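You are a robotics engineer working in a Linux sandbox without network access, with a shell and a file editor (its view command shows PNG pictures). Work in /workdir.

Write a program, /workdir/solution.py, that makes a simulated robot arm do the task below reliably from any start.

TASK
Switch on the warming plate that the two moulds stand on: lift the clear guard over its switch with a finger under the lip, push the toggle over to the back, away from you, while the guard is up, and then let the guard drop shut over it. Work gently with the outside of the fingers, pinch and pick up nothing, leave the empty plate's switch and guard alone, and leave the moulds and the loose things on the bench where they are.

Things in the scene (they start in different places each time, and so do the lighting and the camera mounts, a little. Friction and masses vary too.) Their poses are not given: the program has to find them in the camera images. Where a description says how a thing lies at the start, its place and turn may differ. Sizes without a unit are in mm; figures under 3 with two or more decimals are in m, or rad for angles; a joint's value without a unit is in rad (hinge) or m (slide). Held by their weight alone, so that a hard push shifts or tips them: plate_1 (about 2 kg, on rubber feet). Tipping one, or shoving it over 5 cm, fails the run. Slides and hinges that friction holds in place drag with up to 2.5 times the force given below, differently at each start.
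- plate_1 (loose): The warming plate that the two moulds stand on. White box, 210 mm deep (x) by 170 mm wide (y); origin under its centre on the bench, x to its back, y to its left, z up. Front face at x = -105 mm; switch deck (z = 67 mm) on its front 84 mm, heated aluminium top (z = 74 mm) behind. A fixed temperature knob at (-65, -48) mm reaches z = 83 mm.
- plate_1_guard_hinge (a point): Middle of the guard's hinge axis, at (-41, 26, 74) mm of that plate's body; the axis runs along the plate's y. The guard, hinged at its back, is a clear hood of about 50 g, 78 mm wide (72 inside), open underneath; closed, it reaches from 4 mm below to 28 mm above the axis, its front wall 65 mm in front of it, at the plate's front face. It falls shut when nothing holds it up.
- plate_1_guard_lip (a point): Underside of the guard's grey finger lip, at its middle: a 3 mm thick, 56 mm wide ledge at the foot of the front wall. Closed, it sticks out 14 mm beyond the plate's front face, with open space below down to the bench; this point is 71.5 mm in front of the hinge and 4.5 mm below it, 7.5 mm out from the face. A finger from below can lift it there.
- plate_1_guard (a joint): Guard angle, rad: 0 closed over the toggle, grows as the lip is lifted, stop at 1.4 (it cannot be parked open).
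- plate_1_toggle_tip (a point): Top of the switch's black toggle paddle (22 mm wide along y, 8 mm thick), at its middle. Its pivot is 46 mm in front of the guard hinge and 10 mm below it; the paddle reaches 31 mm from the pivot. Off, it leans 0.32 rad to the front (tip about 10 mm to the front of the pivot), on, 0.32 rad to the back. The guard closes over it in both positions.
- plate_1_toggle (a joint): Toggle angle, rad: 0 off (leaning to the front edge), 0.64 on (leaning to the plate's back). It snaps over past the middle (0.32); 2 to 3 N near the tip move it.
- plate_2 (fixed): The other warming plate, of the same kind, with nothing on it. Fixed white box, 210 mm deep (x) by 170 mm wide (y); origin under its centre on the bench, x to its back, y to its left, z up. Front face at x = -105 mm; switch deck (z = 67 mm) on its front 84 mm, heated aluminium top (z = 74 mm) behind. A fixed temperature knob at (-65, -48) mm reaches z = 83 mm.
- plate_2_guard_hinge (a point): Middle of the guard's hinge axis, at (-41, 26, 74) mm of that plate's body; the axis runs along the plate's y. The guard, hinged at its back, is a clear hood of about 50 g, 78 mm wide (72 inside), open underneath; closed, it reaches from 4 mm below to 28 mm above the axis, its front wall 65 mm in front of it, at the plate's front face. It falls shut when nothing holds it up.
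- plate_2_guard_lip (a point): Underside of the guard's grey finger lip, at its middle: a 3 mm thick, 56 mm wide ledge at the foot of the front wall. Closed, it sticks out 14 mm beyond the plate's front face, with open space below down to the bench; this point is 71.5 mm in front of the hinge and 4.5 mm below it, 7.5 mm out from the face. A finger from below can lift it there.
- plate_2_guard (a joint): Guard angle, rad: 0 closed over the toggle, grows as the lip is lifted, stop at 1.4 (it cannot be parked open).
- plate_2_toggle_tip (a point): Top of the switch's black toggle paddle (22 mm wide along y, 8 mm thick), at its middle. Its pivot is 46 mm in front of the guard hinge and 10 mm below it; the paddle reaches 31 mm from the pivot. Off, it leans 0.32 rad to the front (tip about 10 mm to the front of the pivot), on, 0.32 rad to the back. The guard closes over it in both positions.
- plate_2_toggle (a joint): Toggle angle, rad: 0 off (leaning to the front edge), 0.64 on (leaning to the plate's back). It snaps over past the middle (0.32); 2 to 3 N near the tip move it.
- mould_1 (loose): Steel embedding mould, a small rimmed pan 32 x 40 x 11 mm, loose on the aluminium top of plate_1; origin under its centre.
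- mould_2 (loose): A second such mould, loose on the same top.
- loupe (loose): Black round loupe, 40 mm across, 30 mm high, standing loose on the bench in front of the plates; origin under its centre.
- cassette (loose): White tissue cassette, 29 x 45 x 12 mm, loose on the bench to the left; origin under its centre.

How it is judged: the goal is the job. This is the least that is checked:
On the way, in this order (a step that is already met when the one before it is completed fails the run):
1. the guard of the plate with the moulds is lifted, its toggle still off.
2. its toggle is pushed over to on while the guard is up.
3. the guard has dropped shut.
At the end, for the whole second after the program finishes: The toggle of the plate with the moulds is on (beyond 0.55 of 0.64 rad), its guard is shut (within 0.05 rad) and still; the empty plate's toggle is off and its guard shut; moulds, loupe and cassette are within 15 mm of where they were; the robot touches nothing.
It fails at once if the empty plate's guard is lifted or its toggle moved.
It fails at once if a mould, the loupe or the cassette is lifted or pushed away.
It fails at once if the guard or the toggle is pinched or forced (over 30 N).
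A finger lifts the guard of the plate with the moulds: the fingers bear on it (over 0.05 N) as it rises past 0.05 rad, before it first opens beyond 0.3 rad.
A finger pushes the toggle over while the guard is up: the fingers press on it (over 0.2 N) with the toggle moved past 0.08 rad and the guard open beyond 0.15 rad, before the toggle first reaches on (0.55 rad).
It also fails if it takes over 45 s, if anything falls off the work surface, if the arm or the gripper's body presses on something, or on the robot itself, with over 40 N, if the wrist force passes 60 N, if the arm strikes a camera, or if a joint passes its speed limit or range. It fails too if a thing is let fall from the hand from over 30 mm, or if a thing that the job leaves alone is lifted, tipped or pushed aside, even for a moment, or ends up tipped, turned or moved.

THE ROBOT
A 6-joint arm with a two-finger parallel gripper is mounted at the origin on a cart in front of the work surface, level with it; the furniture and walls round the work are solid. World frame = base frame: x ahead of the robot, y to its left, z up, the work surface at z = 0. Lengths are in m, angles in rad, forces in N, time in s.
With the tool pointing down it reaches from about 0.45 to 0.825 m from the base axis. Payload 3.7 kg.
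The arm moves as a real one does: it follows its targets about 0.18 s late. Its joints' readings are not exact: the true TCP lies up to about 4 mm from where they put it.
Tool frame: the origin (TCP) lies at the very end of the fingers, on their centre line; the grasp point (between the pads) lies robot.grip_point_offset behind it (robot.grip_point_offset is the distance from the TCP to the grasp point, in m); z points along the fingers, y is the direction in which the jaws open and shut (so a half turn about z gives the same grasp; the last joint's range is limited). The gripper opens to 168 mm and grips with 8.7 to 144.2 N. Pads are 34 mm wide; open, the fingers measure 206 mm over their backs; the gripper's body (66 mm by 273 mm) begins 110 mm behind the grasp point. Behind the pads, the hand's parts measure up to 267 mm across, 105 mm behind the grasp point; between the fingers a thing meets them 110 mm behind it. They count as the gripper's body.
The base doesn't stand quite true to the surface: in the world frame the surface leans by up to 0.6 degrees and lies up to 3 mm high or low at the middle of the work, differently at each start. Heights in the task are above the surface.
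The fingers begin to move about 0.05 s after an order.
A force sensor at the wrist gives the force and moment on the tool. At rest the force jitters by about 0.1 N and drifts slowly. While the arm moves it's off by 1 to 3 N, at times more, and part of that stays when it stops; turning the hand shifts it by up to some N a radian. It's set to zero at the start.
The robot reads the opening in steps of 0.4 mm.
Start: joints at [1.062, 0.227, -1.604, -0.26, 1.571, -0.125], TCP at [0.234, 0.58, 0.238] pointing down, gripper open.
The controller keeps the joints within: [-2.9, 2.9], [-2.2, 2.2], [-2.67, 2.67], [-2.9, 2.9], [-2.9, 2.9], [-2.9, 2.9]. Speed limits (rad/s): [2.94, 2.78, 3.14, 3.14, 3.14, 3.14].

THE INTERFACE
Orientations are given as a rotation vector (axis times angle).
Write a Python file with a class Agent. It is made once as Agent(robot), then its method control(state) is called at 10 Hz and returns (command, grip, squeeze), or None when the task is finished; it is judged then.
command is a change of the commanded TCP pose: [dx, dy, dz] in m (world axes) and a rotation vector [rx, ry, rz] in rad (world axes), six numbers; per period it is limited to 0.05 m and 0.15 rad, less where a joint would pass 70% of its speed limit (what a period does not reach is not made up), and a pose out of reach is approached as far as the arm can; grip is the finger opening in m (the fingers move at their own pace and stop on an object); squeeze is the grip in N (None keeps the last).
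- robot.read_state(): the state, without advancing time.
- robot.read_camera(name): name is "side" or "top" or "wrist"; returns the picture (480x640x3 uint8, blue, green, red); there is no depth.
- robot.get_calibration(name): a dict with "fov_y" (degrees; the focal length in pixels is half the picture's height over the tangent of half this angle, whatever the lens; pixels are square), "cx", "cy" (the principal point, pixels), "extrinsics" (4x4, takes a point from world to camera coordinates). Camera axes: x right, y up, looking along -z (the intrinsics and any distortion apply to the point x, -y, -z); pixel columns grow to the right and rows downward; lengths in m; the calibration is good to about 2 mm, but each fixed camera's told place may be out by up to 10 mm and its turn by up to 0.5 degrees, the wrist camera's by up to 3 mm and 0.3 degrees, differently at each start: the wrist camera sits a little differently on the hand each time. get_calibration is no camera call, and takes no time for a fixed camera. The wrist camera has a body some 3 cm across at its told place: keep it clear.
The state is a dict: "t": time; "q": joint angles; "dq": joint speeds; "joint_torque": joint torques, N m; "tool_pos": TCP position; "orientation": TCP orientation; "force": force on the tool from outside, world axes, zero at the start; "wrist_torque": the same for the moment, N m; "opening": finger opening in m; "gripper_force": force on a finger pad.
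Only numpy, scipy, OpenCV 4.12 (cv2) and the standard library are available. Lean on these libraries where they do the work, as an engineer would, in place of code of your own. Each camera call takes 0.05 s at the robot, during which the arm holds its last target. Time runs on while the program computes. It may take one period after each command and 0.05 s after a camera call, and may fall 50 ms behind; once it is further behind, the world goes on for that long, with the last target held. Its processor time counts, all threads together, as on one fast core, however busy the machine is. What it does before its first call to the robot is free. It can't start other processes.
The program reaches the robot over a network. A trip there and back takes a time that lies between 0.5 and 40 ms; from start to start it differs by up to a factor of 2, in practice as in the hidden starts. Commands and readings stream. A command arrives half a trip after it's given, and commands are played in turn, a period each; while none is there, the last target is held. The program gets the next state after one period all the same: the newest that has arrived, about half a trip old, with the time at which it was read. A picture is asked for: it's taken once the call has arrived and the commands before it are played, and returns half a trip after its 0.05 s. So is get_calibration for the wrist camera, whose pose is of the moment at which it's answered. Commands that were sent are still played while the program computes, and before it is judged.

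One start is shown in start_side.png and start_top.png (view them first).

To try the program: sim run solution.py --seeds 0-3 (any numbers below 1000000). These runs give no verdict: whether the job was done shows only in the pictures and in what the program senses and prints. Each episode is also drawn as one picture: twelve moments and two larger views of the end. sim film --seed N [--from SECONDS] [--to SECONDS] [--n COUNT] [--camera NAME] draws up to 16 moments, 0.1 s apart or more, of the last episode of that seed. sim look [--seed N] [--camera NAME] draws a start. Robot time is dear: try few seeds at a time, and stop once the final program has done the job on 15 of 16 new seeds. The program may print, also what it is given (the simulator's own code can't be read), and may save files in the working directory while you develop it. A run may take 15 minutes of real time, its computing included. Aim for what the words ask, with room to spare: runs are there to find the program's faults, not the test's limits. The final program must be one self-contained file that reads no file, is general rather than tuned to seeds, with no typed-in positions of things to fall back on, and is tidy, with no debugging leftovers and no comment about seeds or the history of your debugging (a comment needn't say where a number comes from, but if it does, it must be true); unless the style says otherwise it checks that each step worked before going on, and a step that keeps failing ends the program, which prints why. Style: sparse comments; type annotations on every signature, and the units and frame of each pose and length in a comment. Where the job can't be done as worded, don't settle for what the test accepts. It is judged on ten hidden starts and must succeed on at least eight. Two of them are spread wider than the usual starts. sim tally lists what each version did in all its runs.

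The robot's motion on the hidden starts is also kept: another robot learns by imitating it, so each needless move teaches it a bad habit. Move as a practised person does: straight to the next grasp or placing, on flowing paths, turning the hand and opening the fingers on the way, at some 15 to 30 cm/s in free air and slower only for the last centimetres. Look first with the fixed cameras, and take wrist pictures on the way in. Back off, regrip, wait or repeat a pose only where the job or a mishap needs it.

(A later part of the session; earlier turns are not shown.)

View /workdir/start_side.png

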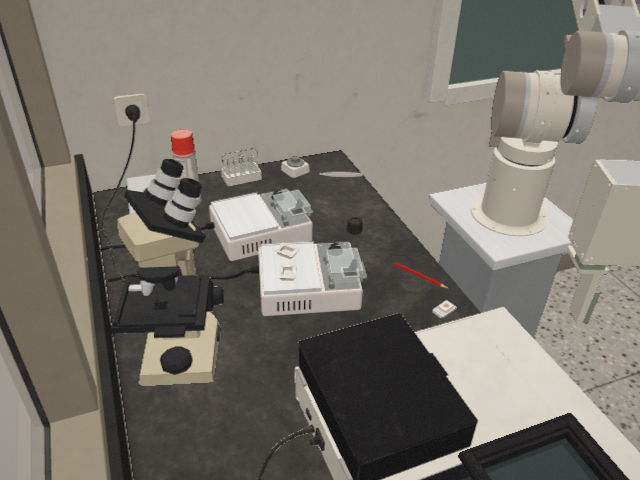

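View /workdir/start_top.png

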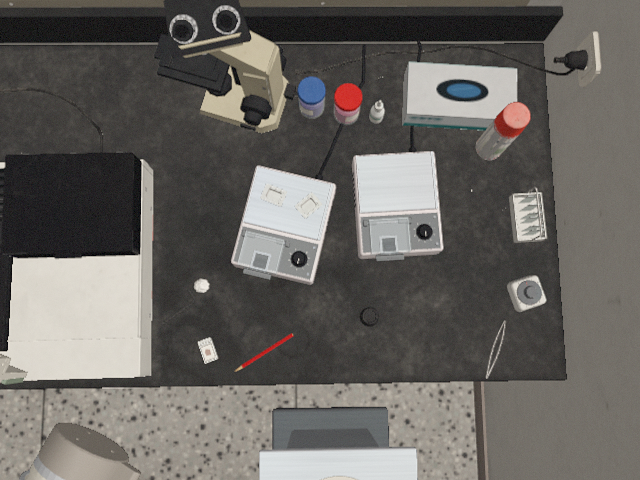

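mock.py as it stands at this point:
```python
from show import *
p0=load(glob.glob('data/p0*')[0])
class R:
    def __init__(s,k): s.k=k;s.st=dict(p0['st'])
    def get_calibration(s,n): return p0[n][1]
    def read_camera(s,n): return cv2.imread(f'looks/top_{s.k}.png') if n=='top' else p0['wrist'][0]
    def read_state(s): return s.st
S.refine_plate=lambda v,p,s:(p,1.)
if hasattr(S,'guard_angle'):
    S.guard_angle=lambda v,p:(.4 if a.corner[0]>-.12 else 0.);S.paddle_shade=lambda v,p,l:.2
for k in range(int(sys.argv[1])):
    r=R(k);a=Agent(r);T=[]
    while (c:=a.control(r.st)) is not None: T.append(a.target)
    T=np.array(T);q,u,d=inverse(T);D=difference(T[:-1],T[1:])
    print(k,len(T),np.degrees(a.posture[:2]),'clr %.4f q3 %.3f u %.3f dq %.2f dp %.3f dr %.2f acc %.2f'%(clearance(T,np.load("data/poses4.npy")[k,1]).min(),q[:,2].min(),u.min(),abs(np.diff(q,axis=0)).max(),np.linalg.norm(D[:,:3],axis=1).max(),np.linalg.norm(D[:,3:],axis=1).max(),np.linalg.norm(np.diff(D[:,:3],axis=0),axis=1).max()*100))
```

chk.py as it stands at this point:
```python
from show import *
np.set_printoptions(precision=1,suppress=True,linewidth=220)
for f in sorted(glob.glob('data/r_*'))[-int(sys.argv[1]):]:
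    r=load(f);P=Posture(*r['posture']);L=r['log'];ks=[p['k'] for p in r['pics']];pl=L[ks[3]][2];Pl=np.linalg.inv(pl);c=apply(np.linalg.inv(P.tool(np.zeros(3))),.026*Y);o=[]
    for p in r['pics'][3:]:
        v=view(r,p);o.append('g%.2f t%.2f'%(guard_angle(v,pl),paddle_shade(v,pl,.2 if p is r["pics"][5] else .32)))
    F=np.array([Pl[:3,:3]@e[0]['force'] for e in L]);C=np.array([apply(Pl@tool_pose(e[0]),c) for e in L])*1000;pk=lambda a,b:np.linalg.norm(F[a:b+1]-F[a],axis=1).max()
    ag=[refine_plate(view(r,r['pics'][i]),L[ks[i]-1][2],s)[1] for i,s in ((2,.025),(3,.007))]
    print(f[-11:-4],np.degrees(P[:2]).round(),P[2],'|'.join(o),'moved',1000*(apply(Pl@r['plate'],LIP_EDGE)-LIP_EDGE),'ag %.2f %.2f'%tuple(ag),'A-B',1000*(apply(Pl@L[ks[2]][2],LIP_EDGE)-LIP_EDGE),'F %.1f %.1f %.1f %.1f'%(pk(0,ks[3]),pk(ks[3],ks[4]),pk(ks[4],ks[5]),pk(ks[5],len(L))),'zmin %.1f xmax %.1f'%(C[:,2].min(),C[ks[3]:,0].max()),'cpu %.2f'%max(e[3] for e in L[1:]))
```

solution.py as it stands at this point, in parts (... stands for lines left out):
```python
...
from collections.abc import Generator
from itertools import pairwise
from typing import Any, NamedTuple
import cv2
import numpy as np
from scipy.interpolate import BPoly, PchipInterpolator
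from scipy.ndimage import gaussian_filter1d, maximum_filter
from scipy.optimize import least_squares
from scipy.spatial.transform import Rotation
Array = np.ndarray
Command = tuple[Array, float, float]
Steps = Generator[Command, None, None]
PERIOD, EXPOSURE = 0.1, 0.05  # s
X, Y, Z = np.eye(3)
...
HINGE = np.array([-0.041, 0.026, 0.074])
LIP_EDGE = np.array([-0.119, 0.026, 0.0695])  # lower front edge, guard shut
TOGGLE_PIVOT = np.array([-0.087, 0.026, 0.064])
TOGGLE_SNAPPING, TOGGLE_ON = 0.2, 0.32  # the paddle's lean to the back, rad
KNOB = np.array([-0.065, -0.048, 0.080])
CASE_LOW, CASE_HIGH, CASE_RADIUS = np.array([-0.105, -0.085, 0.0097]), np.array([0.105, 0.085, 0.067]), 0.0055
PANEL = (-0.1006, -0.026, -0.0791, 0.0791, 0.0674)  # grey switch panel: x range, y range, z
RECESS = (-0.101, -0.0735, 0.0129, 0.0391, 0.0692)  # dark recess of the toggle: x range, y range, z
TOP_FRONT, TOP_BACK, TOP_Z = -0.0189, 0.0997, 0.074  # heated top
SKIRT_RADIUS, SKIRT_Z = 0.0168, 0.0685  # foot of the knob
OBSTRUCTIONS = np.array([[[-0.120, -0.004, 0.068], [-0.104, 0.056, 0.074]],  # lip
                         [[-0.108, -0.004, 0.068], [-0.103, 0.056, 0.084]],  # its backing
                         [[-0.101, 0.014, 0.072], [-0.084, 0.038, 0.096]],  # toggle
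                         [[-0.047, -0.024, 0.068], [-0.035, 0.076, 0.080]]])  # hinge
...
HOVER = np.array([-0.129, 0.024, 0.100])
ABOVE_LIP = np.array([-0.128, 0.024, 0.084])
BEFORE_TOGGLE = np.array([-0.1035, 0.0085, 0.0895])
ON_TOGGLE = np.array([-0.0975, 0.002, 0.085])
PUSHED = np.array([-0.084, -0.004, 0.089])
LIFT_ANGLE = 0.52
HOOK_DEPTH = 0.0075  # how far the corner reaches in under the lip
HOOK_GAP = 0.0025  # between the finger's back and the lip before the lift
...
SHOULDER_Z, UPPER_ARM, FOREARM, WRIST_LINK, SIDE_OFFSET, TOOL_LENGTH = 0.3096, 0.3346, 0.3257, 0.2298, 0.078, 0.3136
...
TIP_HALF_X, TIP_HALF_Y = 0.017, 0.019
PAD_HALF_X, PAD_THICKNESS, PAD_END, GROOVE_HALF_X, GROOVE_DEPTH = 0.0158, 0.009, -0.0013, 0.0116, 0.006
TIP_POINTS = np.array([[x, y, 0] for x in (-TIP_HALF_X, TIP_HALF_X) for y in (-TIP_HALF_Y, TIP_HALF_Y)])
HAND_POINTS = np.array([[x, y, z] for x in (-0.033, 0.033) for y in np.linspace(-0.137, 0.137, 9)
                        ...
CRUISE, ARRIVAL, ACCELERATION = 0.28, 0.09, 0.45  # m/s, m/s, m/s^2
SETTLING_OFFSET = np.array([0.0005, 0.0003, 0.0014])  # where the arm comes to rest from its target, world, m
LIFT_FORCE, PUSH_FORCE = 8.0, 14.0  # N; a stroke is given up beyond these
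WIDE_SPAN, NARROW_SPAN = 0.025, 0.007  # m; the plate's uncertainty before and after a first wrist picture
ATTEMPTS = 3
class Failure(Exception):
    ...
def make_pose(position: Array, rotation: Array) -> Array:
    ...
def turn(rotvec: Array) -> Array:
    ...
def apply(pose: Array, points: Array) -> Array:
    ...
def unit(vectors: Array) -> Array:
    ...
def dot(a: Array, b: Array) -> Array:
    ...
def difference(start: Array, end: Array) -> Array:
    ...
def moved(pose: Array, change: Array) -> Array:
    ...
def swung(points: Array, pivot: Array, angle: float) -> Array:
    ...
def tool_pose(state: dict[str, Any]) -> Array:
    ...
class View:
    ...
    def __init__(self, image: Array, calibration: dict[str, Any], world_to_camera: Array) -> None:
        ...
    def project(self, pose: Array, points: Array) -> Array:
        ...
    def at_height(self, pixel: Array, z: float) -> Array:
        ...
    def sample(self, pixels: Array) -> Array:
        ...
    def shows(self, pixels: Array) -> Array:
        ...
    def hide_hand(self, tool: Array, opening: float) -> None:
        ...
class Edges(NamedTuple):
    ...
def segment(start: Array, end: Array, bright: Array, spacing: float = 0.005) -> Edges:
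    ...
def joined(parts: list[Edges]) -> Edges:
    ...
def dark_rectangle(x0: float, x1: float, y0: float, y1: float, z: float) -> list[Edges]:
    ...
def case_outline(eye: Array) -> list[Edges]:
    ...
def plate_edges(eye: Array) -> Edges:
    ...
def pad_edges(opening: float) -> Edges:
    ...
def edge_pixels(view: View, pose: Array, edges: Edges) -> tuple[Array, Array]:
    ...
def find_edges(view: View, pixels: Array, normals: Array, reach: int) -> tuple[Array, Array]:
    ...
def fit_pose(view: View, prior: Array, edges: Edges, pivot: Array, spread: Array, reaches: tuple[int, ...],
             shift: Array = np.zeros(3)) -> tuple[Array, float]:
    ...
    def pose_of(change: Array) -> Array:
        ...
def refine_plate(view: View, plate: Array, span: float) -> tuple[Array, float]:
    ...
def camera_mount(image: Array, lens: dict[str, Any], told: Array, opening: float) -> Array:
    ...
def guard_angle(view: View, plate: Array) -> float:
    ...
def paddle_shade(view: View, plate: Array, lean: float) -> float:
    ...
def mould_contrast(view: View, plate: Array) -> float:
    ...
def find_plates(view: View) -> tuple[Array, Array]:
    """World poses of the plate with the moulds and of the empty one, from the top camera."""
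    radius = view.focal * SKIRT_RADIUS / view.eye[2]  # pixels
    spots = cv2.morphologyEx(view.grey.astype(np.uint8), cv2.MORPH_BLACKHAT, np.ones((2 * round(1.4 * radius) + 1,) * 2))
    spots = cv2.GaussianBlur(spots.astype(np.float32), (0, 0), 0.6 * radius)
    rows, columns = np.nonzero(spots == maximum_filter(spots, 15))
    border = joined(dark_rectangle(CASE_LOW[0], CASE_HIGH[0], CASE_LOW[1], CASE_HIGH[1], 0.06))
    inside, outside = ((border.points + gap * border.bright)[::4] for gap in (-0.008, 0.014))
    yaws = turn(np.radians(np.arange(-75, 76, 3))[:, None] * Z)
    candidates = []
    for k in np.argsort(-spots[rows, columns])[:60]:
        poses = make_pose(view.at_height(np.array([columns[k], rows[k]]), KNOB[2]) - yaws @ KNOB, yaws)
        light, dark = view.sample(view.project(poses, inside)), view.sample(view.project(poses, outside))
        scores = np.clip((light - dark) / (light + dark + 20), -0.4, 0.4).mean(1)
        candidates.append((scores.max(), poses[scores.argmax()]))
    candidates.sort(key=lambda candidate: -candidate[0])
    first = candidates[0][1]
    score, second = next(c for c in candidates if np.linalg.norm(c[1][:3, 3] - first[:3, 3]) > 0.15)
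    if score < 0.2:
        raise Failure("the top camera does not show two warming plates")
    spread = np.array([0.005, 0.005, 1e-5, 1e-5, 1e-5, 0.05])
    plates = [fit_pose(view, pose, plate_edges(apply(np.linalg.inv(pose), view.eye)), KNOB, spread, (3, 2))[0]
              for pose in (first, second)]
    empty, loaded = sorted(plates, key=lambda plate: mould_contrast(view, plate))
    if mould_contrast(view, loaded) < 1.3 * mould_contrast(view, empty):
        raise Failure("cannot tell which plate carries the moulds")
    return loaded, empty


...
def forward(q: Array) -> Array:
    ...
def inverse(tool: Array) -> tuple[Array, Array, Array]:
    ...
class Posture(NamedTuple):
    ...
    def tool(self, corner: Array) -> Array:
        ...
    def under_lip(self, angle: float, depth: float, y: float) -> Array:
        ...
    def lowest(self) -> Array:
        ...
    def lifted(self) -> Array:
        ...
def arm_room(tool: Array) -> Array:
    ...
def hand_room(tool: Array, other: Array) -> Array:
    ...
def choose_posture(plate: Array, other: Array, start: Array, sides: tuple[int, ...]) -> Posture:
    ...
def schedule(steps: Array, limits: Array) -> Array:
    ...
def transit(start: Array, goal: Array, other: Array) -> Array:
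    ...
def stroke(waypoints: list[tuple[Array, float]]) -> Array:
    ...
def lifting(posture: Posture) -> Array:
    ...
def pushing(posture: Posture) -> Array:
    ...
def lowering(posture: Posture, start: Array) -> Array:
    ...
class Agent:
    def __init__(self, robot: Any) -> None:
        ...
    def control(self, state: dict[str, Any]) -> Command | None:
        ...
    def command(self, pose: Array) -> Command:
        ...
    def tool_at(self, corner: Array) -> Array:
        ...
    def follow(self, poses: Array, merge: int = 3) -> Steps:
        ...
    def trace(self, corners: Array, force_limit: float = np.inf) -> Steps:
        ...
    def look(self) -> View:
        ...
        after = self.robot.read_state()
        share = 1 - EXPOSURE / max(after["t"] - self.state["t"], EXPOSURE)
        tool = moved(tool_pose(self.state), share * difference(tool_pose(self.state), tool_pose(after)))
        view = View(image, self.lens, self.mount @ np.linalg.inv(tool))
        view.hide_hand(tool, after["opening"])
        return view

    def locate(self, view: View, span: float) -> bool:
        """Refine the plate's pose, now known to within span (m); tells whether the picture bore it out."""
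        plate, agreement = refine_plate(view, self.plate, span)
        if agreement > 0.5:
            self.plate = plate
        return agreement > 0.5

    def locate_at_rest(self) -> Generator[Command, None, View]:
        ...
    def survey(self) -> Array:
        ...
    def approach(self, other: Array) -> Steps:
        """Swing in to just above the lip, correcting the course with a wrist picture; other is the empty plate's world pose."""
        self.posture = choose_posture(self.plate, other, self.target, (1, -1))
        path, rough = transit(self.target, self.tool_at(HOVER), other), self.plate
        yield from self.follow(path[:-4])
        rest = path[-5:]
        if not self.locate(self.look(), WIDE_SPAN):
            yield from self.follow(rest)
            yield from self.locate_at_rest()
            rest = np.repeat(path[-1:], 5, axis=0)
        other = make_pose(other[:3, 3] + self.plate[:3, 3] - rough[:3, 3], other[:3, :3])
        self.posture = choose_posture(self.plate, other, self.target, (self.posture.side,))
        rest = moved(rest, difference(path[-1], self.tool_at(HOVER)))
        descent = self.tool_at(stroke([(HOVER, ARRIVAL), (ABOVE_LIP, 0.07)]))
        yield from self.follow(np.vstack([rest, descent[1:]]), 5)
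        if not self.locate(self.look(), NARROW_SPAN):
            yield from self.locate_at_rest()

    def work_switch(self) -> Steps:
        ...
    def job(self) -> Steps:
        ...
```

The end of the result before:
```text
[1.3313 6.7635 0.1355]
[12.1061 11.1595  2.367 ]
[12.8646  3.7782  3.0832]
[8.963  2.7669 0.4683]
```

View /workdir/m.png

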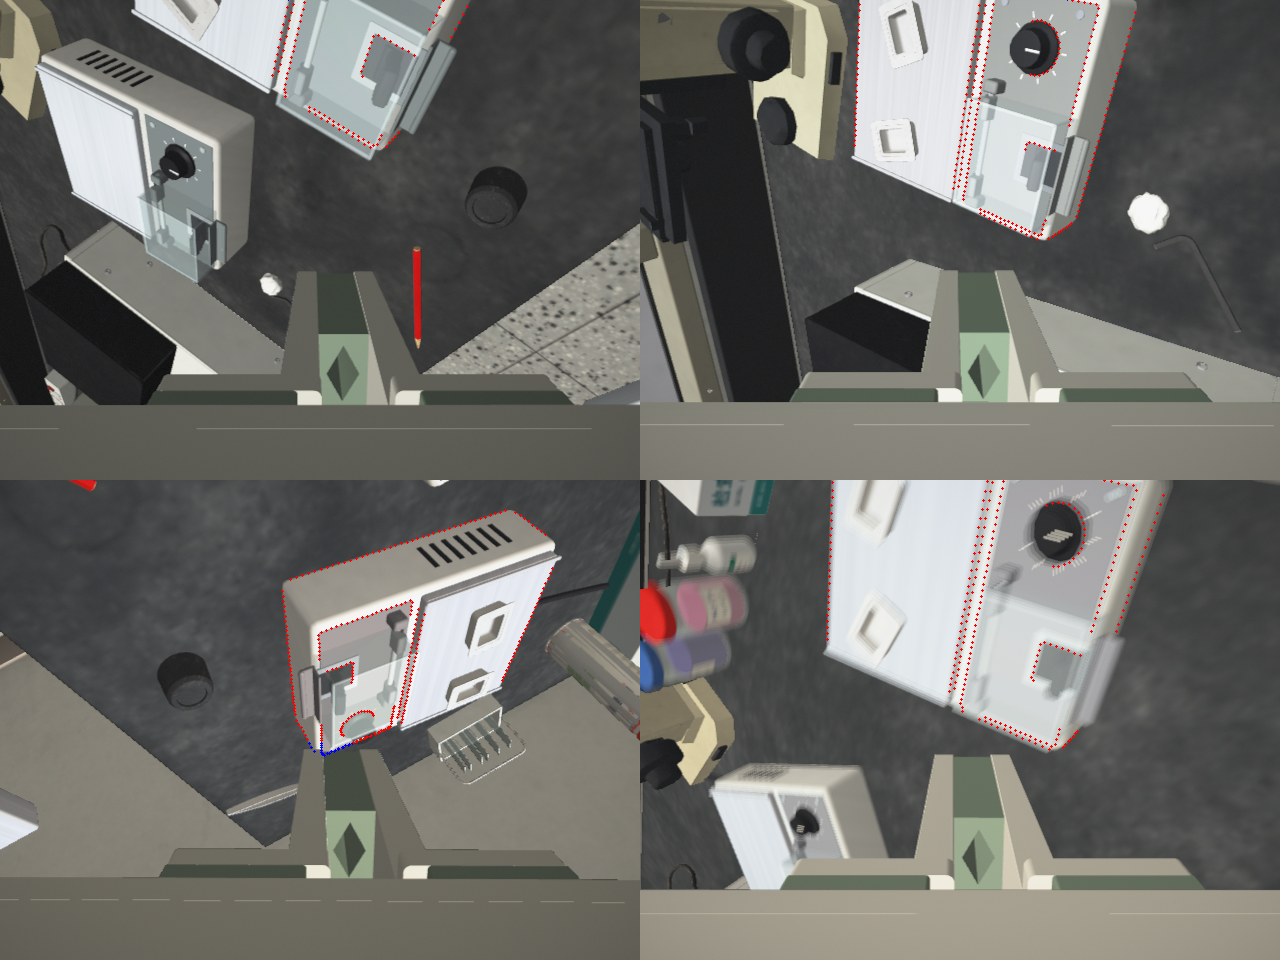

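```bash
cd /workdir; python3 - <<'E'
s=open('solution.py').read()
s=s.replace("self.follow(path[:-4])","self.follow(path[:-3])").replace("rest = path[-5:]","rest = path[-4:]").replace("np.repeat(path[-1:], 5, axis=0)","np.repeat(path[-1:], 4, axis=0)")
s=s.replace("def locate(self, view: View, span: float) -> bool:","def locate(self, view: View, span: float, needed: float = 0.5) -> bool:").replace("agreement > 0.5:\n            self.plate","agreement > needed:\n            self.plate").replace("return agreement > 0.5","return agreement > needed")
s=s.replace("if not self.locate(self.look(), WIDE_SPAN):","if not self.locate(self.look(), WIDE_SPAN, 0.35):  # this picture may be blurred")
open('solution.py','w').write(s)
E
cat solution.py; awk 'length>120{print FILENAME": "FNR}' solution.py; python3 -m pyflakes solution.py
```

```text
"""Switch on the warming plate that carries the moulds.

The shut fingers lean towards the plate and work as a wedge: their leading corner goes under the guard's lip and
lifts it, pushes the toggle while the lip rests on the finger's back, and lowers the guard on the way out.

Lengths are in m, angles in rad, forces in N. A pose is a 4x4 matrix. Frames: world (the robot's base), plate (origin
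under its centre, x to its back, y to its left, z up), tool (origin at the TCP, z along the fingers, y along the jaws).
"""
from collections.abc import Generator
from itertools import pairwise
from typing import Any, NamedTuple

import cv2
import numpy as np
from scipy.interpolate import BPoly, PchipInterpolator
from scipy.ndimage import gaussian_filter1d, maximum_filter
from scipy.optimize import least_squares
from scipy.spatial.transform import Rotation

Array = np.ndarray
Command = tuple[Array, float, float]
Steps = Generator[Command, None, None]

PERIOD, EXPOSURE = 0.1, 0.05  # s
X, Y, Z = np.eye(3)

# Plate frame, m.
HINGE = np.array([-0.041, 0.026, 0.074])
LIP_EDGE = np.array([-0.119, 0.026, 0.0695])  # lower front edge, guard shut
TOGGLE_PIVOT = np.array([-0.087, 0.026, 0.064])
TOGGLE_SNAPPING, TOGGLE_ON = 0.2, 0.32  # the paddle's lean to the back, rad
KNOB = np.array([-0.065, -0.048, 0.080])
CASE_LOW, CASE_HIGH, CASE_RADIUS = np.array([-0.105, -0.085, 0.0097]), np.array([0.105, 0.085, 0.067]), 0.0055
PANEL = (-0.1006, -0.026, -0.0791, 0.0791, 0.0674)  # grey switch panel: x range, y range, z
RECESS = (-0.101, -0.0735, 0.0129, 0.0391, 0.0692)  # dark recess of the toggle: x range, y range, z
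TOP_FRONT, TOP_BACK, TOP_Z = -0.0189, 0.0997, 0.074  # heated top
SKIRT_RADIUS, SKIRT_Z = 0.0168, 0.0685  # foot of the knob
OBSTRUCTIONS = np.array([[[-0.120, -0.004, 0.068], [-0.104, 0.056, 0.074]],  # lip
                         [[-0.108, -0.004, 0.068], [-0.103, 0.056, 0.084]],  # its backing
                         [[-0.101, 0.014, 0.072], [-0.084, 0.038, 0.096]],  # toggle
                         [[-0.047, -0.024, 0.068], [-0.035, 0.076, 0.080]]])  # hinge

# Places of the fingers' leading corner, plate frame, m; y counts from the switch's middle towards the hand's side.
HOVER = np.array([-0.129, 0.024, 0.100])
ABOVE_LIP = np.array([-0.128, 0.024, 0.084])
BEFORE_TOGGLE = np.array([-0.1035, 0.0085, 0.0895])
ON_TOGGLE = np.array([-0.0975, 0.002, 0.085])
PUSHED = np.array([-0.084, -0.004, 0.089])
LIFT_ANGLE = 0.52
HOOK_DEPTH = 0.0075  # how far the corner reaches in under the lip
HOOK_GAP = 0.0025  # between the finger's back and the lip before the lift

# Arm links, m.
SHOULDER_Z, UPPER_ARM, FOREARM, WRIST_LINK, SIDE_OFFSET, TOOL_LENGTH = 0.3096, 0.3346, 0.3257, 0.2298, 0.078, 0.3136

# Tool frame, m: half size of the shut fingertips, the V-grooved pads, and points on the hand's body, camera and wrist.
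TIP_HALF_X, TIP_HALF_Y = 0.017, 0.019
PAD_HALF_X, PAD_THICKNESS, PAD_END, GROOVE_HALF_X, GROOVE_DEPTH = 0.0158, 0.009, -0.0013, 0.0116, 0.006
TIP_POINTS = np.array([[x, y, 0] for x in (-TIP_HALF_X, TIP_HALF_X) for y in (-TIP_HALF_Y, TIP_HALF_Y)])
HAND_POINTS = np.array([[x, y, z] for x in (-0.033, 0.033) for y in np.linspace(-0.137, 0.137, 9)
                        for z in (-0.121, -0.19, -0.26)] + [[0.112, -0.012, -0.205], [0.112, -0.012, -0.235]]
                       + [[x, y, -0.37] for x in (-0.045, 0.045) for y in (-0.045, 0.045)])

CRUISE, ARRIVAL, ACCELERATION = 0.28, 0.09, 0.45  # m/s, m/s, m/s^2
SETTLING_OFFSET = np.array([0.0005, 0.0003, 0.0014])  # where the arm comes to rest from its target, world, m
LIFT_FORCE, PUSH_FORCE = 8.0, 14.0  # N; a stroke is given up beyond these
WIDE_SPAN, NARROW_SPAN = 0.025, 0.007  # m; the plate's uncertainty before and after a first wrist picture
ATTEMPTS = 3


class Failure(Exception):
    """A step did not work."""


# ---------------------------------------------------------------- geometry

def make_pose(position: Array, rotation: Array) -> Array:
    pose = np.zeros(np.broadcast_shapes(position.shape[:-1], rotation.shape[:-2]) + (4, 4))
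    pose[..., :3, :3], pose[..., :3, 3], pose[..., 3, 3] = rotation, position, 1.0
    return pose


def turn(rotvec: Array) -> Array:
    return Rotation.from_rotvec(rotvec).as_matrix()


def apply(pose: Array, points: Array) -> Array:
    return points @ pose[..., :3, :3].swapaxes(-1, -2) + (pose[:3, 3] if pose.ndim == 2 else pose[..., None, :3, 3])


def unit(vectors: Array) -> Array:
    return vectors / np.linalg.norm(vectors, axis=-1, keepdims=True)


def dot(a: Array, b: Array) -> Array:
    return (a * b).sum(-1)


def difference(start: Array, end: Array) -> Array:
    """Shift (m) and rotation vector (rad), in world axes, between world poses."""
    rotation = Rotation.from_matrix(end[..., :3, :3] @ start[..., :3, :3].swapaxes(-1, -2))
    return np.concatenate([end[..., :3, 3] - start[..., :3, 3], rotation.as_rotvec()], -1)


def moved(pose: Array, change: Array) -> Array:
    """The inverse of difference()."""
    return make_pose(pose[..., :3, 3] + change[..., :3], turn(change[..., 3:]) @ pose[..., :3, :3])


def swung(points: Array, pivot: Array, angle: float) -> Array:
    """Plate-frame points (m) turned about the plate's y through a pivot, as the guard opens or the toggle goes on."""
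    return (points - pivot) @ turn(angle * Y).T + pivot


def tool_pose(state: dict[str, Any]) -> Array:
    return make_pose(state["tool_pos"], turn(state["orientation"]))


# ---------------------------------------------------------------- pictures

class View:
    """A picture with its camera; world_to_camera is a pose in m."""

    def __init__(self, image: Array, calibration: dict[str, Any], world_to_camera: Array) -> None:
        self.grey = (cv2.cvtColor(image, cv2.COLOR_BGR2GRAY) if image.ndim == 3 else image).astype(np.float32)
        self.hidden = np.zeros(image.shape[:2], np.uint8)
        self.focal = image.shape[0] / 2 / np.tan(np.radians(calibration["fov_y"]) / 2)
        self.centre = np.array([calibration["cx"], calibration["cy"]])
        self.world_to_camera = world_to_camera
        self.eye = np.linalg.inv(world_to_camera)[:3, 3]  # world, m

    def project(self, pose: Array, points: Array) -> Array:
        """Pixels of points (m) given in the frame whose world pose is pose."""
        local = apply(self.world_to_camera @ pose, points)
        return self.centre + self.focal * local[..., :2] * [1, -1] / -local[..., 2:]

    def at_height(self, pixel: Array, z: float) -> Array:
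        """The world point (m) seen at a pixel, at world height z (m)."""
        ray = self.world_to_camera[:3, :3].T @ np.append((pixel - self.centre) / self.focal * [1, -1], -1)
        return self.eye + ray * (z - self.eye[2]) / ray[2]

    def sample(self, pixels: Array) -> Array:
        grid = pixels.astype(np.float32).reshape(len(pixels), -1, 2)
        return cv2.remap(self.grey, grid, None, cv2.INTER_LINEAR, borderMode=cv2.BORDER_REPLICATE).reshape(pixels.shape[:-1])

    def shows(self, pixels: Array) -> Array:
        grid = pixels.astype(np.float32).reshape(len(pixels), -1, 2)
        return cv2.remap(self.hidden, grid, None, cv2.INTER_NEAREST, borderValue=1).reshape(pixels.shape[:-1]) == 0

    def hide_hand(self, tool: Array, opening: float) -> None:
        """Mask the fingers and the hand's body; tool is a world pose, opening is in m."""
        inner, outer = opening / 2 - 0.003, opening / 2 + 0.0225
        for half_x, ys, zs in ((0.019, (inner, outer), (0.001, -0.12)), (0.019, (-inner, -outer), (0.001, -0.12)),
                               (0.024, (-0.14, 0.14), (-0.112, -0.18)), (0.035, (-0.14, 0.14), (-0.118, -0.18))):
            corners = np.array([[x, y, z] for x in (-half_x, half_x) for y in ys for z in zs])
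            cv2.fillConvexPoly(self.hidden, cv2.convexHull(self.project(tool, corners).astype(np.int32)), 1)


class Edges(NamedTuple):
    """Points (m) on edges, each with the edge's direction and the direction of its brighter side."""
    points: Array
    along: Array
    bright: Array


def segment(start: Array, end: Array, bright: Array, spacing: float = 0.005) -> Edges:
    start, end = np.asarray(start, float), np.asarray(end, float)
    count = max(3, round(np.linalg.norm(end - start) / spacing))
    points = start + (np.arange(count)[:, None] + 0.5) / count * (end - start)
    return Edges(points, np.tile(unit(end - start), (count, 1)), np.tile(bright, (count, 1)))


def joined(parts: list[Edges]) -> Edges:
    return Edges(*(np.vstack(field) for field in zip(*parts)))


def dark_rectangle(x0: float, x1: float, y0: float, y1: float, z: float) -> list[Edges]:
    return [segment([x0, y0, z], [x0, y1, z], -X, 0.004), segment([x1, y0, z], [x1, y1, z], X, 0.004),
            segment([x0, y0, z], [x1, y0, z], -Y, 0.004), segment([x0, y1, z], [x1, y1, z], Y, 0.004)]


def case_outline(eye: Array) -> list[Edges]:
    """Silhouette of the plate's rounded case from eye (plate frame, m), except where the heated top covers it."""
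    ends = {-1: CASE_LOW + CASE_RADIUS, 1: CASE_HIGH - CASE_RADIUS}
    parts = []
    for axis, i, j in ((0, 1, 2), (1, 2, 0), (2, 0, 1)):
        for side_i, side_j in ((-1, -1), (-1, 1), (1, -1), (1, 1)):
            start = ends[-1].copy()
            start[i], start[j] = ends[side_i][i], ends[side_j][j]
            end = start.copy()
            end[axis] = ends[1][axis]
            sight = (eye - start) * (np.arange(3) != axis)
            graze = CASE_RADIUS / np.linalg.norm(sight)
            for hand in (-1, 1):
                outward = graze * unit(sight) + hand * np.sqrt(1 - graze ** 2) * np.cross(np.eye(3)[axis], unit(sight))
                if outward[i] * side_i > 0 and outward[j] * side_j > 0:
                    edge = segment(start + CASE_RADIUS * outward, end + CASE_RADIUS * outward, -outward)
                    clear = (edge.points[:, 2] < 0.055) | (edge.points[:, 0] < PANEL[1])
                    parts.append(Edges(*(field[clear] for field in edge)))
    return parts


def plate_edges(eye: Array) -> Edges:
    """The plate's edges as seen from eye; all in the plate frame, m."""
    angles = np.linspace(0, 2 * np.pi, 32, endpoint=False)
    radial = np.column_stack([np.cos(angles), np.sin(angles), np.zeros(32)])
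    radial = radial[radial @ unit((eye - KNOB) * [1, 1, 0]) > -0.3]
    skirt = Edges([*KNOB[:2], SKIRT_Z] + SKIRT_RADIUS * radial, np.cross(Z, radial), radial)
    top = [segment([x, -0.07, z], [x, 0.07, z], bright) for x, z, bright in
           ((TOP_FRONT, TOP_Z, X), (TOP_FRONT, CASE_HIGH[2], -X), (TOP_BACK, TOP_Z, -X))]
    edges = joined(case_outline(eye) + dark_rectangle(*PANEL) + dark_rectangle(*RECESS) + top + [skirt])
    sight = eye - edges.points
    clear = np.ones(len(sight), bool)
    for low, high in OBSTRUCTIONS:
        crossings = np.sort([(low - edges.points) / sight, (high - edges.points) / sight], axis=0)
        clear &= np.maximum(crossings[0].max(1), 0) > crossings[1].min(1)
    return Edges(*(field[clear] for field in edges))


def pad_edges(opening: float) -> Edges:
    """Outline of the green pads' ends at an opening (m), in the tool frame, m; the pad is the brighter side."""
    parts = []
    for side in (Y, -Y):
        face = opening / 2 * side + PAD_END * Z
        corner = face + PAD_HALF_X * X + PAD_THICKNESS * side
        parts += [segment(corner - 0.008 * side, corner - 0.002 * side, -Z, 0.0006),
                  segment(corner - 0.003 * Z, corner - 0.055 * Z, -side, 0.003)]
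        for rim in (face + GROOVE_HALF_X * X, face - GROOVE_HALF_X * X):
            wall = face + GROOVE_DEPTH * side - rim
            parts.append(segment(rim + 0.1 * wall, rim + 0.9 * wall, side, 0.001))
    return joined(parts)


def edge_pixels(view: View, pose: Array, edges: Edges) -> tuple[Array, Array]:
    """The edge points' pixels, and unit normals in the picture that point to the brighter side."""
    pixels = view.project(pose, edges.points)
    normals = unit(view.project(pose, edges.points + 1e-4 * edges.along) - pixels)[..., ::-1] * [1, -1]
    side = np.sign(dot(view.project(pose, edges.points + 1e-4 * edges.bright) - pixels, normals))
    return pixels, normals * side[..., None]


def find_edges(view: View, pixels: Array, normals: Array, reach: int) -> tuple[Array, Array]:
    """Offset (pixels) to the strongest rise in brightness along each normal, and whether one was found."""
    offsets = np.arange(-reach - 2, reach + 2.1, 0.5)
    scan = pixels[:, None] + offsets[:, None] * normals[:, None]
    slope = gaussian_filter1d(view.sample(scan), 1.5, axis=1, order=1)
    best = 4 + slope[:, 4:-4].argmax(1)
    before, peak, after = (slope[np.arange(len(best)), best + k] for k in (-1, 0, 1))
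    found = (peak > 1.5) & (peak >= before) & (peak >= after) & view.shows(scan).all(1)
    return offsets[best] + 0.25 * (before - after) / np.minimum(before - 2 * peak + after, -1e-6), found


def fit_pose(view: View, prior: Array, edges: Edges, pivot: Array, spread: Array, reaches: tuple[int, ...],
             shift: Array = np.zeros(3)) -> tuple[Array, float]:
    """Fit the world pose of a set of edges to a picture; also returns the share of those in view that agree.

    spread is the prior's uncertainty: shift (m) and turn (rad) about pivot. The fit starts from shift (m).
    All three are in the edges' own frame.
    """
    def pose_of(change: Array) -> Array:
        rotation = turn(change[..., 3:] * spread[3:])
        return prior @ make_pose(change[..., :3] * spread[:3] + pivot - rotation @ pivot, rotation)

    change = np.append(shift / spread[:3], np.zeros(3))
    for reach in reaches:
        pixels, normals = edge_pixels(view, pose_of(change), edges)
        offsets, found = find_edges(view, pixels, normals, reach)
        slopes = dot(view.project(pose_of(change + 0.01 * np.eye(6)), edges.points) - pixels, normals).T / 0.01
        matrix = np.vstack([slopes[found], 0.5 * np.eye(6)])
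        goal = np.append(offsets[found] + slopes[found] @ change, np.zeros(6))
        fit = least_squares(lambda c: matrix @ c - goal, change, lambda c: matrix.copy(), loss="soft_l1",
                            f_scale=reach / 8, max_nfev=5, ftol=1e-3)
        change = fit.x
    return pose_of(change), (np.abs(fit.fun[:-6]) < 0.8).sum() / max(view.shows(pixels).sum(), 60)


def refine_plate(view: View, plate: Array, span: float) -> tuple[Array, float]:
    """Fit the plate's world pose, known to within span (m), to a wrist picture; also returns the fit's agreement."""
    edges = plate_edges(apply(np.linalg.inv(plate), view.eye))
    _, normals = edge_pixels(view, plate, edges)
    steps = np.linspace(-span, span, 15)
    gap = max(2.0, 0.8 * view.focal * span / 7 / np.linalg.norm(view.eye - apply(plate, HINGE))) * normals[::2]
    spread = np.array([span / 2, span / 2, 0.004, 0.005, 0.005, 0.015])
    matches = []
    for height in np.linspace(-1, 1, 5) * min(span, 0.007):
        shifts = np.array([[x, y, height] for x in steps for y in steps])
        pixels = view.project(plate, edges.points[::2] + shifts[:, None])
< truncated lines 288-391 >
...RIST_LINK * link
    out, up = dot(joint, ahead), joint[..., 2] - SHOULDER_Z
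    q3 = -np.arccos(np.clip((out ** 2 + up ** 2 - UPPER_ARM ** 2 - FOREARM ** 2) / (2 * UPPER_ARM * FOREARM), -1, 1))
    q2 = np.arctan2(out, up) + np.arctan2(FOREARM * np.sin(q3), UPPER_ARM + FOREARM * np.cos(q3))
    q4 = np.arctan2(dot(link, ahead), link[..., 2]) - q2 + q3
    q = np.stack([q1, q2, q3, q4, np.arccos(-dot(z, left)), np.arctan2(-dot(link, y), dot(link, x))], -1)
    return q, out, np.hypot(out, up)


class Posture(NamedTuple):
    """How the hand is held to the plate (rad). The fields may also be arrays of alternatives."""
    lean: Array  # of the finger's back, from the vertical towards the robot
    slant: Array  # of the fingers to one side; the hand and its camera lie on that side
    side: Array  # +1 for the plate's left, -1 for its right

    def tool(self, corner: Array) -> Array:
        """Tool poses in the plate frame that put the fingers' leading corner at a place (m, measured as HOVER is)."""
        leaning = turn(np.multiply.outer(self.lean, -Y))
        back, down = leaning[..., 0], -leaning[..., 2]
        slant, side = np.asarray(self.slant)[..., None], np.asarray(self.side)[..., None]
        z = np.cos(slant) * down - side * np.sin(slant) * Y
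        x = np.cross(side * back, z)
        position = corner * (X + side * Y + Z) + HINGE[1] * Y
        position = position - TIP_HALF_Y * back - TIP_HALF_X * np.minimum(slant / 0.3, 1) * x
        return make_pose(position, np.stack([x, side * back, z], -1))

    def under_lip(self, angle: float, depth: float, y: float) -> Array:
        """The corner's place (m, as HOVER) that holds the guard at angle, reaching depth (m) in under the lip."""
        lip = swung(LIP_EDGE, HINGE, angle)
        return np.array([lip[0] + depth, y, lip[2]]) - np.multiply.outer(depth / np.tan(self.lean), Z)

    def lowest(self) -> Array:
        """The corner's place (m, as HOVER) from which it rises to the lip."""
        return self.under_lip(0.0, HOOK_DEPTH, HOVER[1]) - np.multiply.outer(HOOK_GAP / np.sin(self.lean), Z)

    def lifted(self) -> Array:
        """The corner's place (m, as HOVER) at the top of the lift."""
        return self.under_lip(LIFT_ANGLE, 0.0046, 0.018)


def arm_room(tool: Array) -> Array:
    """Least room (m) that world poses of the tool leave to the arm's own base, its folded elbow and its wrist stops."""
    q, from_base, from_shoulder = inverse(tool)
    return np.min([from_base - 0.135, from_shoulder - 0.163, 0.1 * (2.8 - np.abs(q[..., [3, 5]]).max(-1))], 0)


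def hand_room(tool: Array, other: Array) -> Array:
    """Least room (m) between the hand and its surroundings; tool and other (the empty plate) are world poses."""
    points = apply(tool, np.vstack([HAND_POINTS, TIP_POINTS]))
    x, y, z = np.moveaxis(points, -1, 0)
    # The free lane over the bench, between the wall on the right and the two-tier machine on the left.
    lane = [y + 0.455, np.maximum(0.345 - y, z - 0.115), np.max([0.345 - y, 0.51 - x, z - 0.175], 0)]
    beside_other = (np.abs(apply(np.linalg.inv(other), points)) - [0.125, 0.09, 0.105]).max(-1)
    above_loose_things = z[..., :len(HAND_POINTS)].min(-1) - 0.045
    return np.minimum(np.min([*lane, beside_other], (0, -1)), above_loose_things)


def choose_posture(plate: Array, other: Array, start: Array, sides: tuple[int, ...]) -> Posture:
    """The posture with room all round that leans most, so that the lip slides easily, and slants least.

    A hand that leans straight back folds the wrist into the base; slanting it aside keeps the wrist out.
    """
    options = Posture(*(a.ravel() for a in np.meshgrid(np.radians(np.arange(14, 35, 2)),
                                                       np.radians(np.arange(10, 51, 2)), sides)))
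    tools = [plate @ options.tool(corner) for corner in (HOVER, options.lowest(), BEFORE_TOGGLE)]
    room = np.min([(arm_room(tool), hand_room(tool, other)) for tool in tools], (0, 1))
    turning = np.linalg.norm(difference(start, tools[0])[:, 3:], axis=1)
    cramped = 25 * np.maximum(0.005 - room, 0) + 40 * np.maximum(-room, 0)
    best = np.argmin(0.15 * options.slant - options.lean + 0.02 * turning + cramped)
    if room[best] < -0.012:
        raise Failure("the arm cannot bring a finger under the lip")
    return Posture(*(field[best] for field in options))


def schedule(steps: Array, limits: Array) -> Array:
    """Progress (0 to 1) at each period along a path, given its steps (m) and the speed limits (m/s) at their ends."""
    distance = np.append(0, np.cumsum(steps))
    speeds = np.sqrt((limits ** 2 + 2 * ACCELERATION * np.abs(distance[:, None] - distance)).min(1))
    times = np.append(0, np.cumsum(2 * steps / (speeds[1:] + speeds[:-1])))
    ticks = np.linspace(0, times[-1], max(2, round(times[-1] / PERIOD)) + 1)
    return np.interp(ticks, times, np.linspace(0, 1, len(times)))


def transit(start: Array, goal: Array, other: Array) -> Array:
    """World poses of the tool, one a period, on the lowest safe swing of the joints from start down on to goal.

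    All three are world poses; other is the empty plate's.
    """
    q_start, q_goal, q_above = (inverse(pose)[0] for pose in (start, goal, moved(goal, np.append(0.01 * Z, 0 * Z))))
    for rise in (0.13, 0.16, 0.2, 0.25):
        q_high = q_goal + rise / 0.01 * (q_above - q_goal)
        q_high[2] = max(q_high[2], -2.62)
        curve = BPoly(np.array([q_start, 0.4 * q_start + 0.6 * q_high, q_high, q_goal])[:, None], [0, 1])
        poses = forward(curve(np.linspace(0, 1, 120)))
        room = hand_room(poses, other)
        if room.min() >= min(0.03, room[-1] - 0.002):
            break
    change = difference(poses[:-1], poses[1:])
    steps = np.maximum(np.linalg.norm(change[:, :3], axis=1), 0.22 * np.linalg.norm(change[:, 3:], axis=1))
    bend = np.linalg.norm(np.diff(unit(change[:, :3]), axis=0), axis=1) / steps[1:]  # 1/m
    limits = np.minimum(CRUISE, np.sqrt(ACCELERATION / (bend + 1e-6)))
    return forward(curve(schedule(steps, np.concatenate([[0], limits, [ARRIVAL]]))))


def stroke(waypoints: list[tuple[Array, float]]) -> Array:
    """Corner places, one a period, on a smooth line through (place, speed) pairs; plate frame, m and m/s."""
    places, speeds = (np.array(column) for column in zip(*waypoints))
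    knots = np.append(0, np.cumsum(np.linalg.norm(np.diff(places, axis=0), axis=1)))
    curve, dense = PchipInterpolator(knots, places), np.linspace(0, knots[-1], 100)
    steps = np.linalg.norm(np.diff(curve(dense), axis=0), axis=1)
    return curve(knots[-1] * schedule(steps, np.sqrt(np.interp(dense, knots, speeds ** 2))))


def lifting(posture: Posture) -> Array:
    """Round under the lip and up. The lip may only slide down the finger here: upwards it would lock by friction."""
    low = posture.lowest()
    return stroke([(ABOVE_LIP, 0.07), (ABOVE_LIP + [0.001, 0, -0.015], 0.07), (low + [-0.007, 0, 0.002], 0.045),
                   (low - 0.001 * X, 0.028), (low + 0.004 * Z, 0.035), (low + [-0.0007, -0.0035, 0.018], 0.06),
                   (posture.under_lip(0.3, 0.0055, 0.02), 0.065), (posture.lifted(), 0.02)])


def pushing(posture: Posture) -> Array:
    """On to the toggle and over. The lip now has to slide up the finger; a sideways drift keeps it from locking."""
    return stroke([(posture.lifted(), 0.02), (BEFORE_TOGGLE, 0.05), (ON_TOGGLE, 0.035),
                   (0.2 * ON_TOGGLE + 0.8 * PUSHED, 0.03), (PUSHED, 0.0)])


def lowering(posture: Posture, start: Array) -> Array:
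    """From start (m, as HOVER) out and down, until the lip slips off the fingertip just above shut, then clear."""
    holds = [(posture.under_lip(0.4, 0.006, 0.009), 0.07), (posture.under_lip(0.24, 0.0035, 0.016), 0.06),
             (posture.under_lip(0.09, 0.0, 0.021), 0.045)]
    ahead = [(place, speed) for place, speed in holds if place[0] < start[0] - 0.006 and place[2] < start[2] + 0.006]
    free = np.array([-0.127, HOVER[1], min(start[2], 0.079)])
    return stroke([(start, 0.0), (start + [-0.004, 0.002, 0], 0.06), *ahead, (free, 0.06),
                   (HOVER - 0.004 * Z, 0.06), (HOVER, 0.0)])


# ---------------------------------------------------------------- the job

class Agent:
    def __init__(self, robot: Any) -> None:
        self.robot = robot
        self.steps = self.job()

    def control(self, state: dict[str, Any]) -> Command | None:
        self.state = state
        try:
            return next(self.steps, None)
        except Failure as failure:
            print(f"Stopped: {failure}")
            return None

    def command(self, pose: Array) -> Command:
        """The command that takes the tool to a world pose, with the fingers shut."""
        change = difference(self.target, pose)
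        self.target = pose
        return change, 0.0, 10.0

    def tool_at(self, corner: Array) -> Array:
        """Targets for the tool (world poses) that bring the leading corner to corner (plate frame, m)."""
        tool = self.plate @ self.posture.tool(corner)
        return make_pose(tool[..., :3, 3] - SETTLING_OFFSET, tool[..., :3, :3])

    def follow(self, poses: Array, merge: int = 3) -> Steps:
        """Go along world poses, closing any gap to the first over merge periods."""
        gap = difference(poses[0], self.target)
        merge = min(merge, len(poses) - 1)
        for k, pose in enumerate(poses[1:], 1):
            yield self.command(moved(pose, np.cos(np.pi / 2 * min(k / merge, 1)) ** 2 * gap))

    def trace(self, corners: Array, force_limit: float = np.inf) -> Steps:
        """Take the leading corner along places (m, as HOVER); gives up if the force (N) rises beyond the limit."""
        unloaded = self.state["force"]
        for self.corner, command in zip(corners[1:], self.follow(self.tool_at(corners))):
            yield command
            force = np.linalg.norm(self.state["force"] - unloaded)
            if force > force_limit:
                raise Failure(f"the finger met {force:.0f} N of resistance")

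    def look(self) -> View:
        """A wrist picture, placed by the tool's pose as the exposure began."""
        image = self.robot.read_camera("wrist")
        after = self.robot.read_state()
        share = 1 - EXPOSURE / max(after["t"] - self.state["t"], EXPOSURE)
        tool = moved(tool_pose(self.state), share * difference(tool_pose(self.state), tool_pose(after)))
        view = View(image, self.lens, self.mount @ np.linalg.inv(tool))
        view.hide_hand(tool, after["opening"])
        return view

    def locate(self, view: View, span: float, needed: float = 0.5) -> bool:
        """Refine the plate's pose, now known to within span (m); tells whether the picture bore it out."""
        plate, agreement = refine_plate(view, self.plate, span)
        if agreement > needed:
            self.plate = plate
        return agreement > needed

    def locate_at_rest(self) -> Generator[Command, None, View]:
        for _ in range(ATTEMPTS):
            for _ in range(3):
                yield self.command(self.target)
            view = self.look()
            if self.locate(view, WIDE_SPAN):
                return view
        raise Failure("the wrist camera cannot make out the plate")

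    def survey(self) -> Array:
        """Calibrate the wrist camera and find the plates; returns the empty one's world pose."""
        self.target = tool_pose(self.state)  # last commanded tool pose, world
        self.lens = self.robot.get_calibration("wrist")
        told = self.lens["extrinsics"] @ self.target
        self.mount = camera_mount(self.robot.read_camera("wrist"), self.lens, told, self.state["opening"])
        top = self.robot.get_calibration("top")
        self.plate, other = find_plates(View(self.robot.read_camera("top"), top, top["extrinsics"]))
        return other

    def approach(self, other: Array) -> Steps:
        """Swing in to just above the lip, correcting the course with a wrist picture; other is the empty plate's world pose."""
        self.posture = choose_posture(self.plate, other, self.target, (1, -1))
        path, rough = transit(self.target, self.tool_at(HOVER), other), self.plate
        yield from self.follow(path[:-3])
        rest = path[-4:]
        if not self.locate(self.look(), WIDE_SPAN, 0.35):  # this picture may be blurred
            yield from self.follow(rest)
            yield from self.locate_at_rest()
            rest = np.repeat(path[-1:], 4, axis=0)
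        other = make_pose(other[:3, 3] + self.plate[:3, 3] - rough[:3, 3], other[:3, :3])
        self.posture = choose_posture(self.plate, other, self.target, (self.posture.side,))
        rest = moved(rest, difference(path[-1], self.tool_at(HOVER)))
        descent = self.tool_at(stroke([(HOVER, ARRIVAL), (ABOVE_LIP, 0.07)]))
        yield from self.follow(np.vstack([rest, descent[1:]]), 5)
        if not self.locate(self.look(), NARROW_SPAN):
            yield from self.locate_at_rest()

    def work_switch(self) -> Steps:
        """Lift the guard, push the toggle over and lower the guard again."""
        yield from self.trace(lifting(self.posture), LIFT_FORCE)
        if guard_angle(self.look(), self.plate) < 0.25:
            raise Failure("the guard did not rise with the finger")
        push = pushing(self.posture)
        for _ in range(2):
            yield from self.trace(push, PUSH_FORCE)
            way_out = lowering(self.posture, self.corner)
            yield from self.trace(way_out[:3])  # the arm lags: it is now at the end of the push
            if paddle_shade(self.look(), self.plate, TOGGLE_SNAPPING) < 0.45:
                yield from self.trace(way_out[2:])
                return
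            further = PUSHED + [0.002, 0, 0.001]
            push = stroke([(self.corner, 0.0), ((self.corner + further) / 2, 0.03), (further, 0.0)])
        raise Failure("the toggle did not go over")

    def job(self) -> Steps:
        yield from self.approach(self.survey())
        for attempt in range(ATTEMPTS):
            if attempt:
                yield from self.trace(stroke([(HOVER, 0.0), (ABOVE_LIP, 0.07)]))
            try:
                yield from self.work_switch()
            except Failure as mishap:
                print(f"Backing out: {mishap}.")
                yield from self.trace(lowering(self.posture, self.corner))
            view = self.look()
            if not self.locate(view, NARROW_SPAN) or guard_angle(view, self.plate) > 0.06:
                view = yield from self.locate_at_rest()
            if guard_angle(view, self.plate) > 0.06:
                raise Failure("the guard did not drop shut")
            if paddle_shade(view, self.plate, TOGGLE_ON) < 0.82:
                print("The plate is switched on and its guard is shut.")
                return
        raise Failure(f"the toggle is still off after {ATTEMPTS} attempts")
solution.py: 144
solution.py: 345
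solution.py: 607
```

```bash
cd /workdir; python3 - <<'E'
s=open('solution.py').read()
def rep(a,b):
    global s
    assert s.count(a)==1,a;s=s.replace(a,b)
rep("        return cv2.remap(self.grey, grid, None, cv2.INTER_LINEAR, borderMode=cv2.BORDER_REPLICATE).reshape(pixels.shape[:-1])","        values = cv2.remap(self.grey, grid, None, cv2.INTER_LINEAR, borderMode=cv2.BORDER_REPLICATE)\n        return values.reshape(pixels.shape[:-1])")
rep("    spots = cv2.morphologyEx(view.grey.astype(np.uint8), cv2.MORPH_BLACKHAT, np.ones((2 * round(1.4 * radius) + 1,) * 2))","    kernel = np.ones((2 * round(1.4 * radius) + 1,) * 2)\n    spots = cv2.morphologyEx(view.grey.astype(np.uint8), cv2.MORPH_BLACKHAT, kernel)")
rep('"""World poses of the plate with the moulds and of the empty one, from the top camera."""','"""World poses of the plate with the moulds and of the empty one: bright boxes, each with a dark knob."""')
rep('"""Swing in to just above the lip, correcting the course with a wrist picture; other is the empty plate\'s world pose."""','"""Swing in to just above the lip, steering by wrist pictures; other is the empty plate\'s world pose."""')
rep("def make_pose(position: Array, rotation: Array) -> Array:\n",'def make_pose(position: Array, rotation: Array) -> Array:\n    """Poses from positions (m) and rotation matrices, in the frame that these are given in."""\n')
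rep("def apply(pose: Array, points: Array) -> Array:\n",'def apply(pose: Array, points: Array) -> Array:\n    """Points (m) taken from a pose\'s own frame to the frame that it is given in."""\n')
rep("def tool_pose(state: dict[str, Any]) -> Array:\n",'def tool_pose(state: dict[str, Any]) -> Array:\n    """The tool\'s world pose, m."""\n')
rep("spacing: float = 0.005) -> Edges:\n",'spacing: float = 0.005) -> Edges:\n    """A straight edge; its ends and the spacing of its points are in m, in the frame of the thing it bounds."""\n')
rep("y1: float, z: float) -> list[Edges]:\n",'y1: float, z: float) -> list[Edges]:\n    """A level rectangle (plate frame, m) that is darker than what surrounds it."""\n')
rep('''def swung(points: Array, pivot: Array, angle: float) -> Array:
    """Plate-frame points (m) turned about the plate's y through a pivot, as the guard opens or the toggle goes on."""
    return (points - pivot) @ turn(angle * Y).T + pivot


''','')
rep("swung(LIP_EDGE, HINGE, angle)","HINGE + turn(angle * Y) @ (LIP_EDGE - HINGE)")
rep("slanting it aside keeps the wrist out.\n","slanting it aside keeps the wrist out.\n    plate, other (the empty plate) and start (the tool's) are world poses.\n")
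rep("def lifting(posture","# The three strokes return places of the corner (m, as HOVER), one a period; speeds are in m/s.\n\ndef lifting(posture")
rep("LIFT_ANGLE = 0.52\n","LIFT_ANGLE = 0.52  # of the guard before the push, rad\n")
rep("class Agent:\n","""class Agent:
    state: dict[str, Any]
    lens: dict[str, Any]  # the wrist camera's calibration
    mount: Array  # the tool's pose in the wrist camera's frame, m
    plate: Array  # pose of the plate with the moulds, world, m
    posture: Posture
    target: Array  # last commanded pose of the tool, world, m
    corner: Array  # last commanded place of the leading corner, m, as HOVER

""")
rep("tool_pose(self.state)  # last commanded tool pose, world","tool_pose(self.state)")
rep("to corner (plate frame, m).\"\"\"\n        tool =","to a place (m, as HOVER).\"\"\"\n        tool =")
rep("""        for self.corner, command in zip(corners[1:], self.follow(self.tool_at(corners))):
""","""        for corner, command in zip(corners[1:], self.follow(self.tool_at(corners))):
            self.corner = corner
""")
rep("""Generator[Command, None, View]:
        for _ in range(ATTEMPTS):
            for _ in range(3):
                yield self.command(self.target)
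""","""Generator[Command, None, View]:
        \"\"\"After a mishap: stop, take stock of where the tool is, and find the plate anew.\"\"\"
        for _ in range(ATTEMPTS):
            for _ in range(4):
                yield self.command(self.target)
            self.target = moved(tool_pose(self.state), np.append(-SETTLING_OFFSET, 0 * Z))
""")
rep("""            if attempt:
                yield from self.trace(stroke([(HOVER, 0.0), (ABOVE_LIP, 0.07)]))""","""            if attempt:
                yield from self.locate_at_rest()
                yield from self.trace(stroke([(HOVER, 0.0), (ABOVE_LIP, 0.07)]))""")
open('solution.py','w').write(s)
open('inj.py','w').write(s+'''
_ws=Agent.work_switch
def ws(self):
    self.n=getattr(self,'n',0)+1
    if self.n<3: self.plate=self.plate@make_pose((-0.011*X if self.n==1 else 0.009*X),np.eye(3))
    yield from _ws(self)
Agent.work_switch=ws
'''+open('dev_tail.py').read())
E
awk 'length>120{print FILENAME": "FNR}' solution.py; python3 mock.py 3 | grep clr; sim run inj.py --seeds 12; cat solution.py dev_tail.py > dev.py; for s in 31 52; do sim run dev.py --seeds $s | grep -v -e drawn -e '^1 run' -e printed; done; python3 chk.py 2
```

```text
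0 78 [34. 10.] clr 0.0161 q3 -2.522 u 0.185 dq 0.11 dp 0.027 dr 0.13 acc 0.60
1 89 [34. 20.] clr 0.0061 q3 -2.375 u 0.247 dq 0.08 dp 0.028 dr 0.05 acc 0.61
2 83 [34. 20.] clr 0.0023 q3 -2.636 u 0.164 dq 0.10 dp 0.028 dr 0.10 acc 0.66
seed 12: ran (19.32 s)
  peaks (forces smoothed over 0.04 s; joint_speed as a share of its limit): {'wrist_N': 19.86, 'joint_speed': 0.34}
  printed:
    Backing out: the finger met 15 N of resistance.
    Backing out: the finger met 13 N of resistance.
    The plate is switched on and its guard is shut.
    1799227780406319853.pkl
seed 12 drawn, picture: /workdir/pics/film_22_12.png
1 run
seed 31: ran (9.75 s)
  peaks (forces smoothed over 0.04 s; joint_speed as a share of its limit): {'wrist_N': 9.7, 'joint_speed': 0.29}
    The plate is switched on and its guard is shut.
    1799227801812795080.pkl
seed 52: ran (9.67 s)
  peaks (forces smoothed over 0.04 s; joint_speed as a share of its limit): {'wrist_N': 4.77, 'joint_speed': 0.37}
    The plate is switched on and its guard is shut.
    1799227824254048421.pkl
2795080 [22. 44.] 1 g0.00 t1.00|g0.41 t1.00|g0.79 t0.19|g0.00 t0.49 moved [ 0.3 -0.   0.7] ag 0.93 0.87 A-B [ 0.1 -1.9 -0.7] F 3.2 2.3 10.0 2.1 zmin 44.8 xmax -85.2 cpu 0.09
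4048421 [34. 20.] -1 g0.01 t1.00|g0.43 t1.00|g0.66 t0.21|g0.00 t0.64 moved [ 0.1  0.1 -0.7] ag 0.90 0.95 A-B [-0.2 -0.5 -0.7] F 3.3 2.3 4.4 2.1 zmin 55.2 xmax -84.8 cpu 0.09
```

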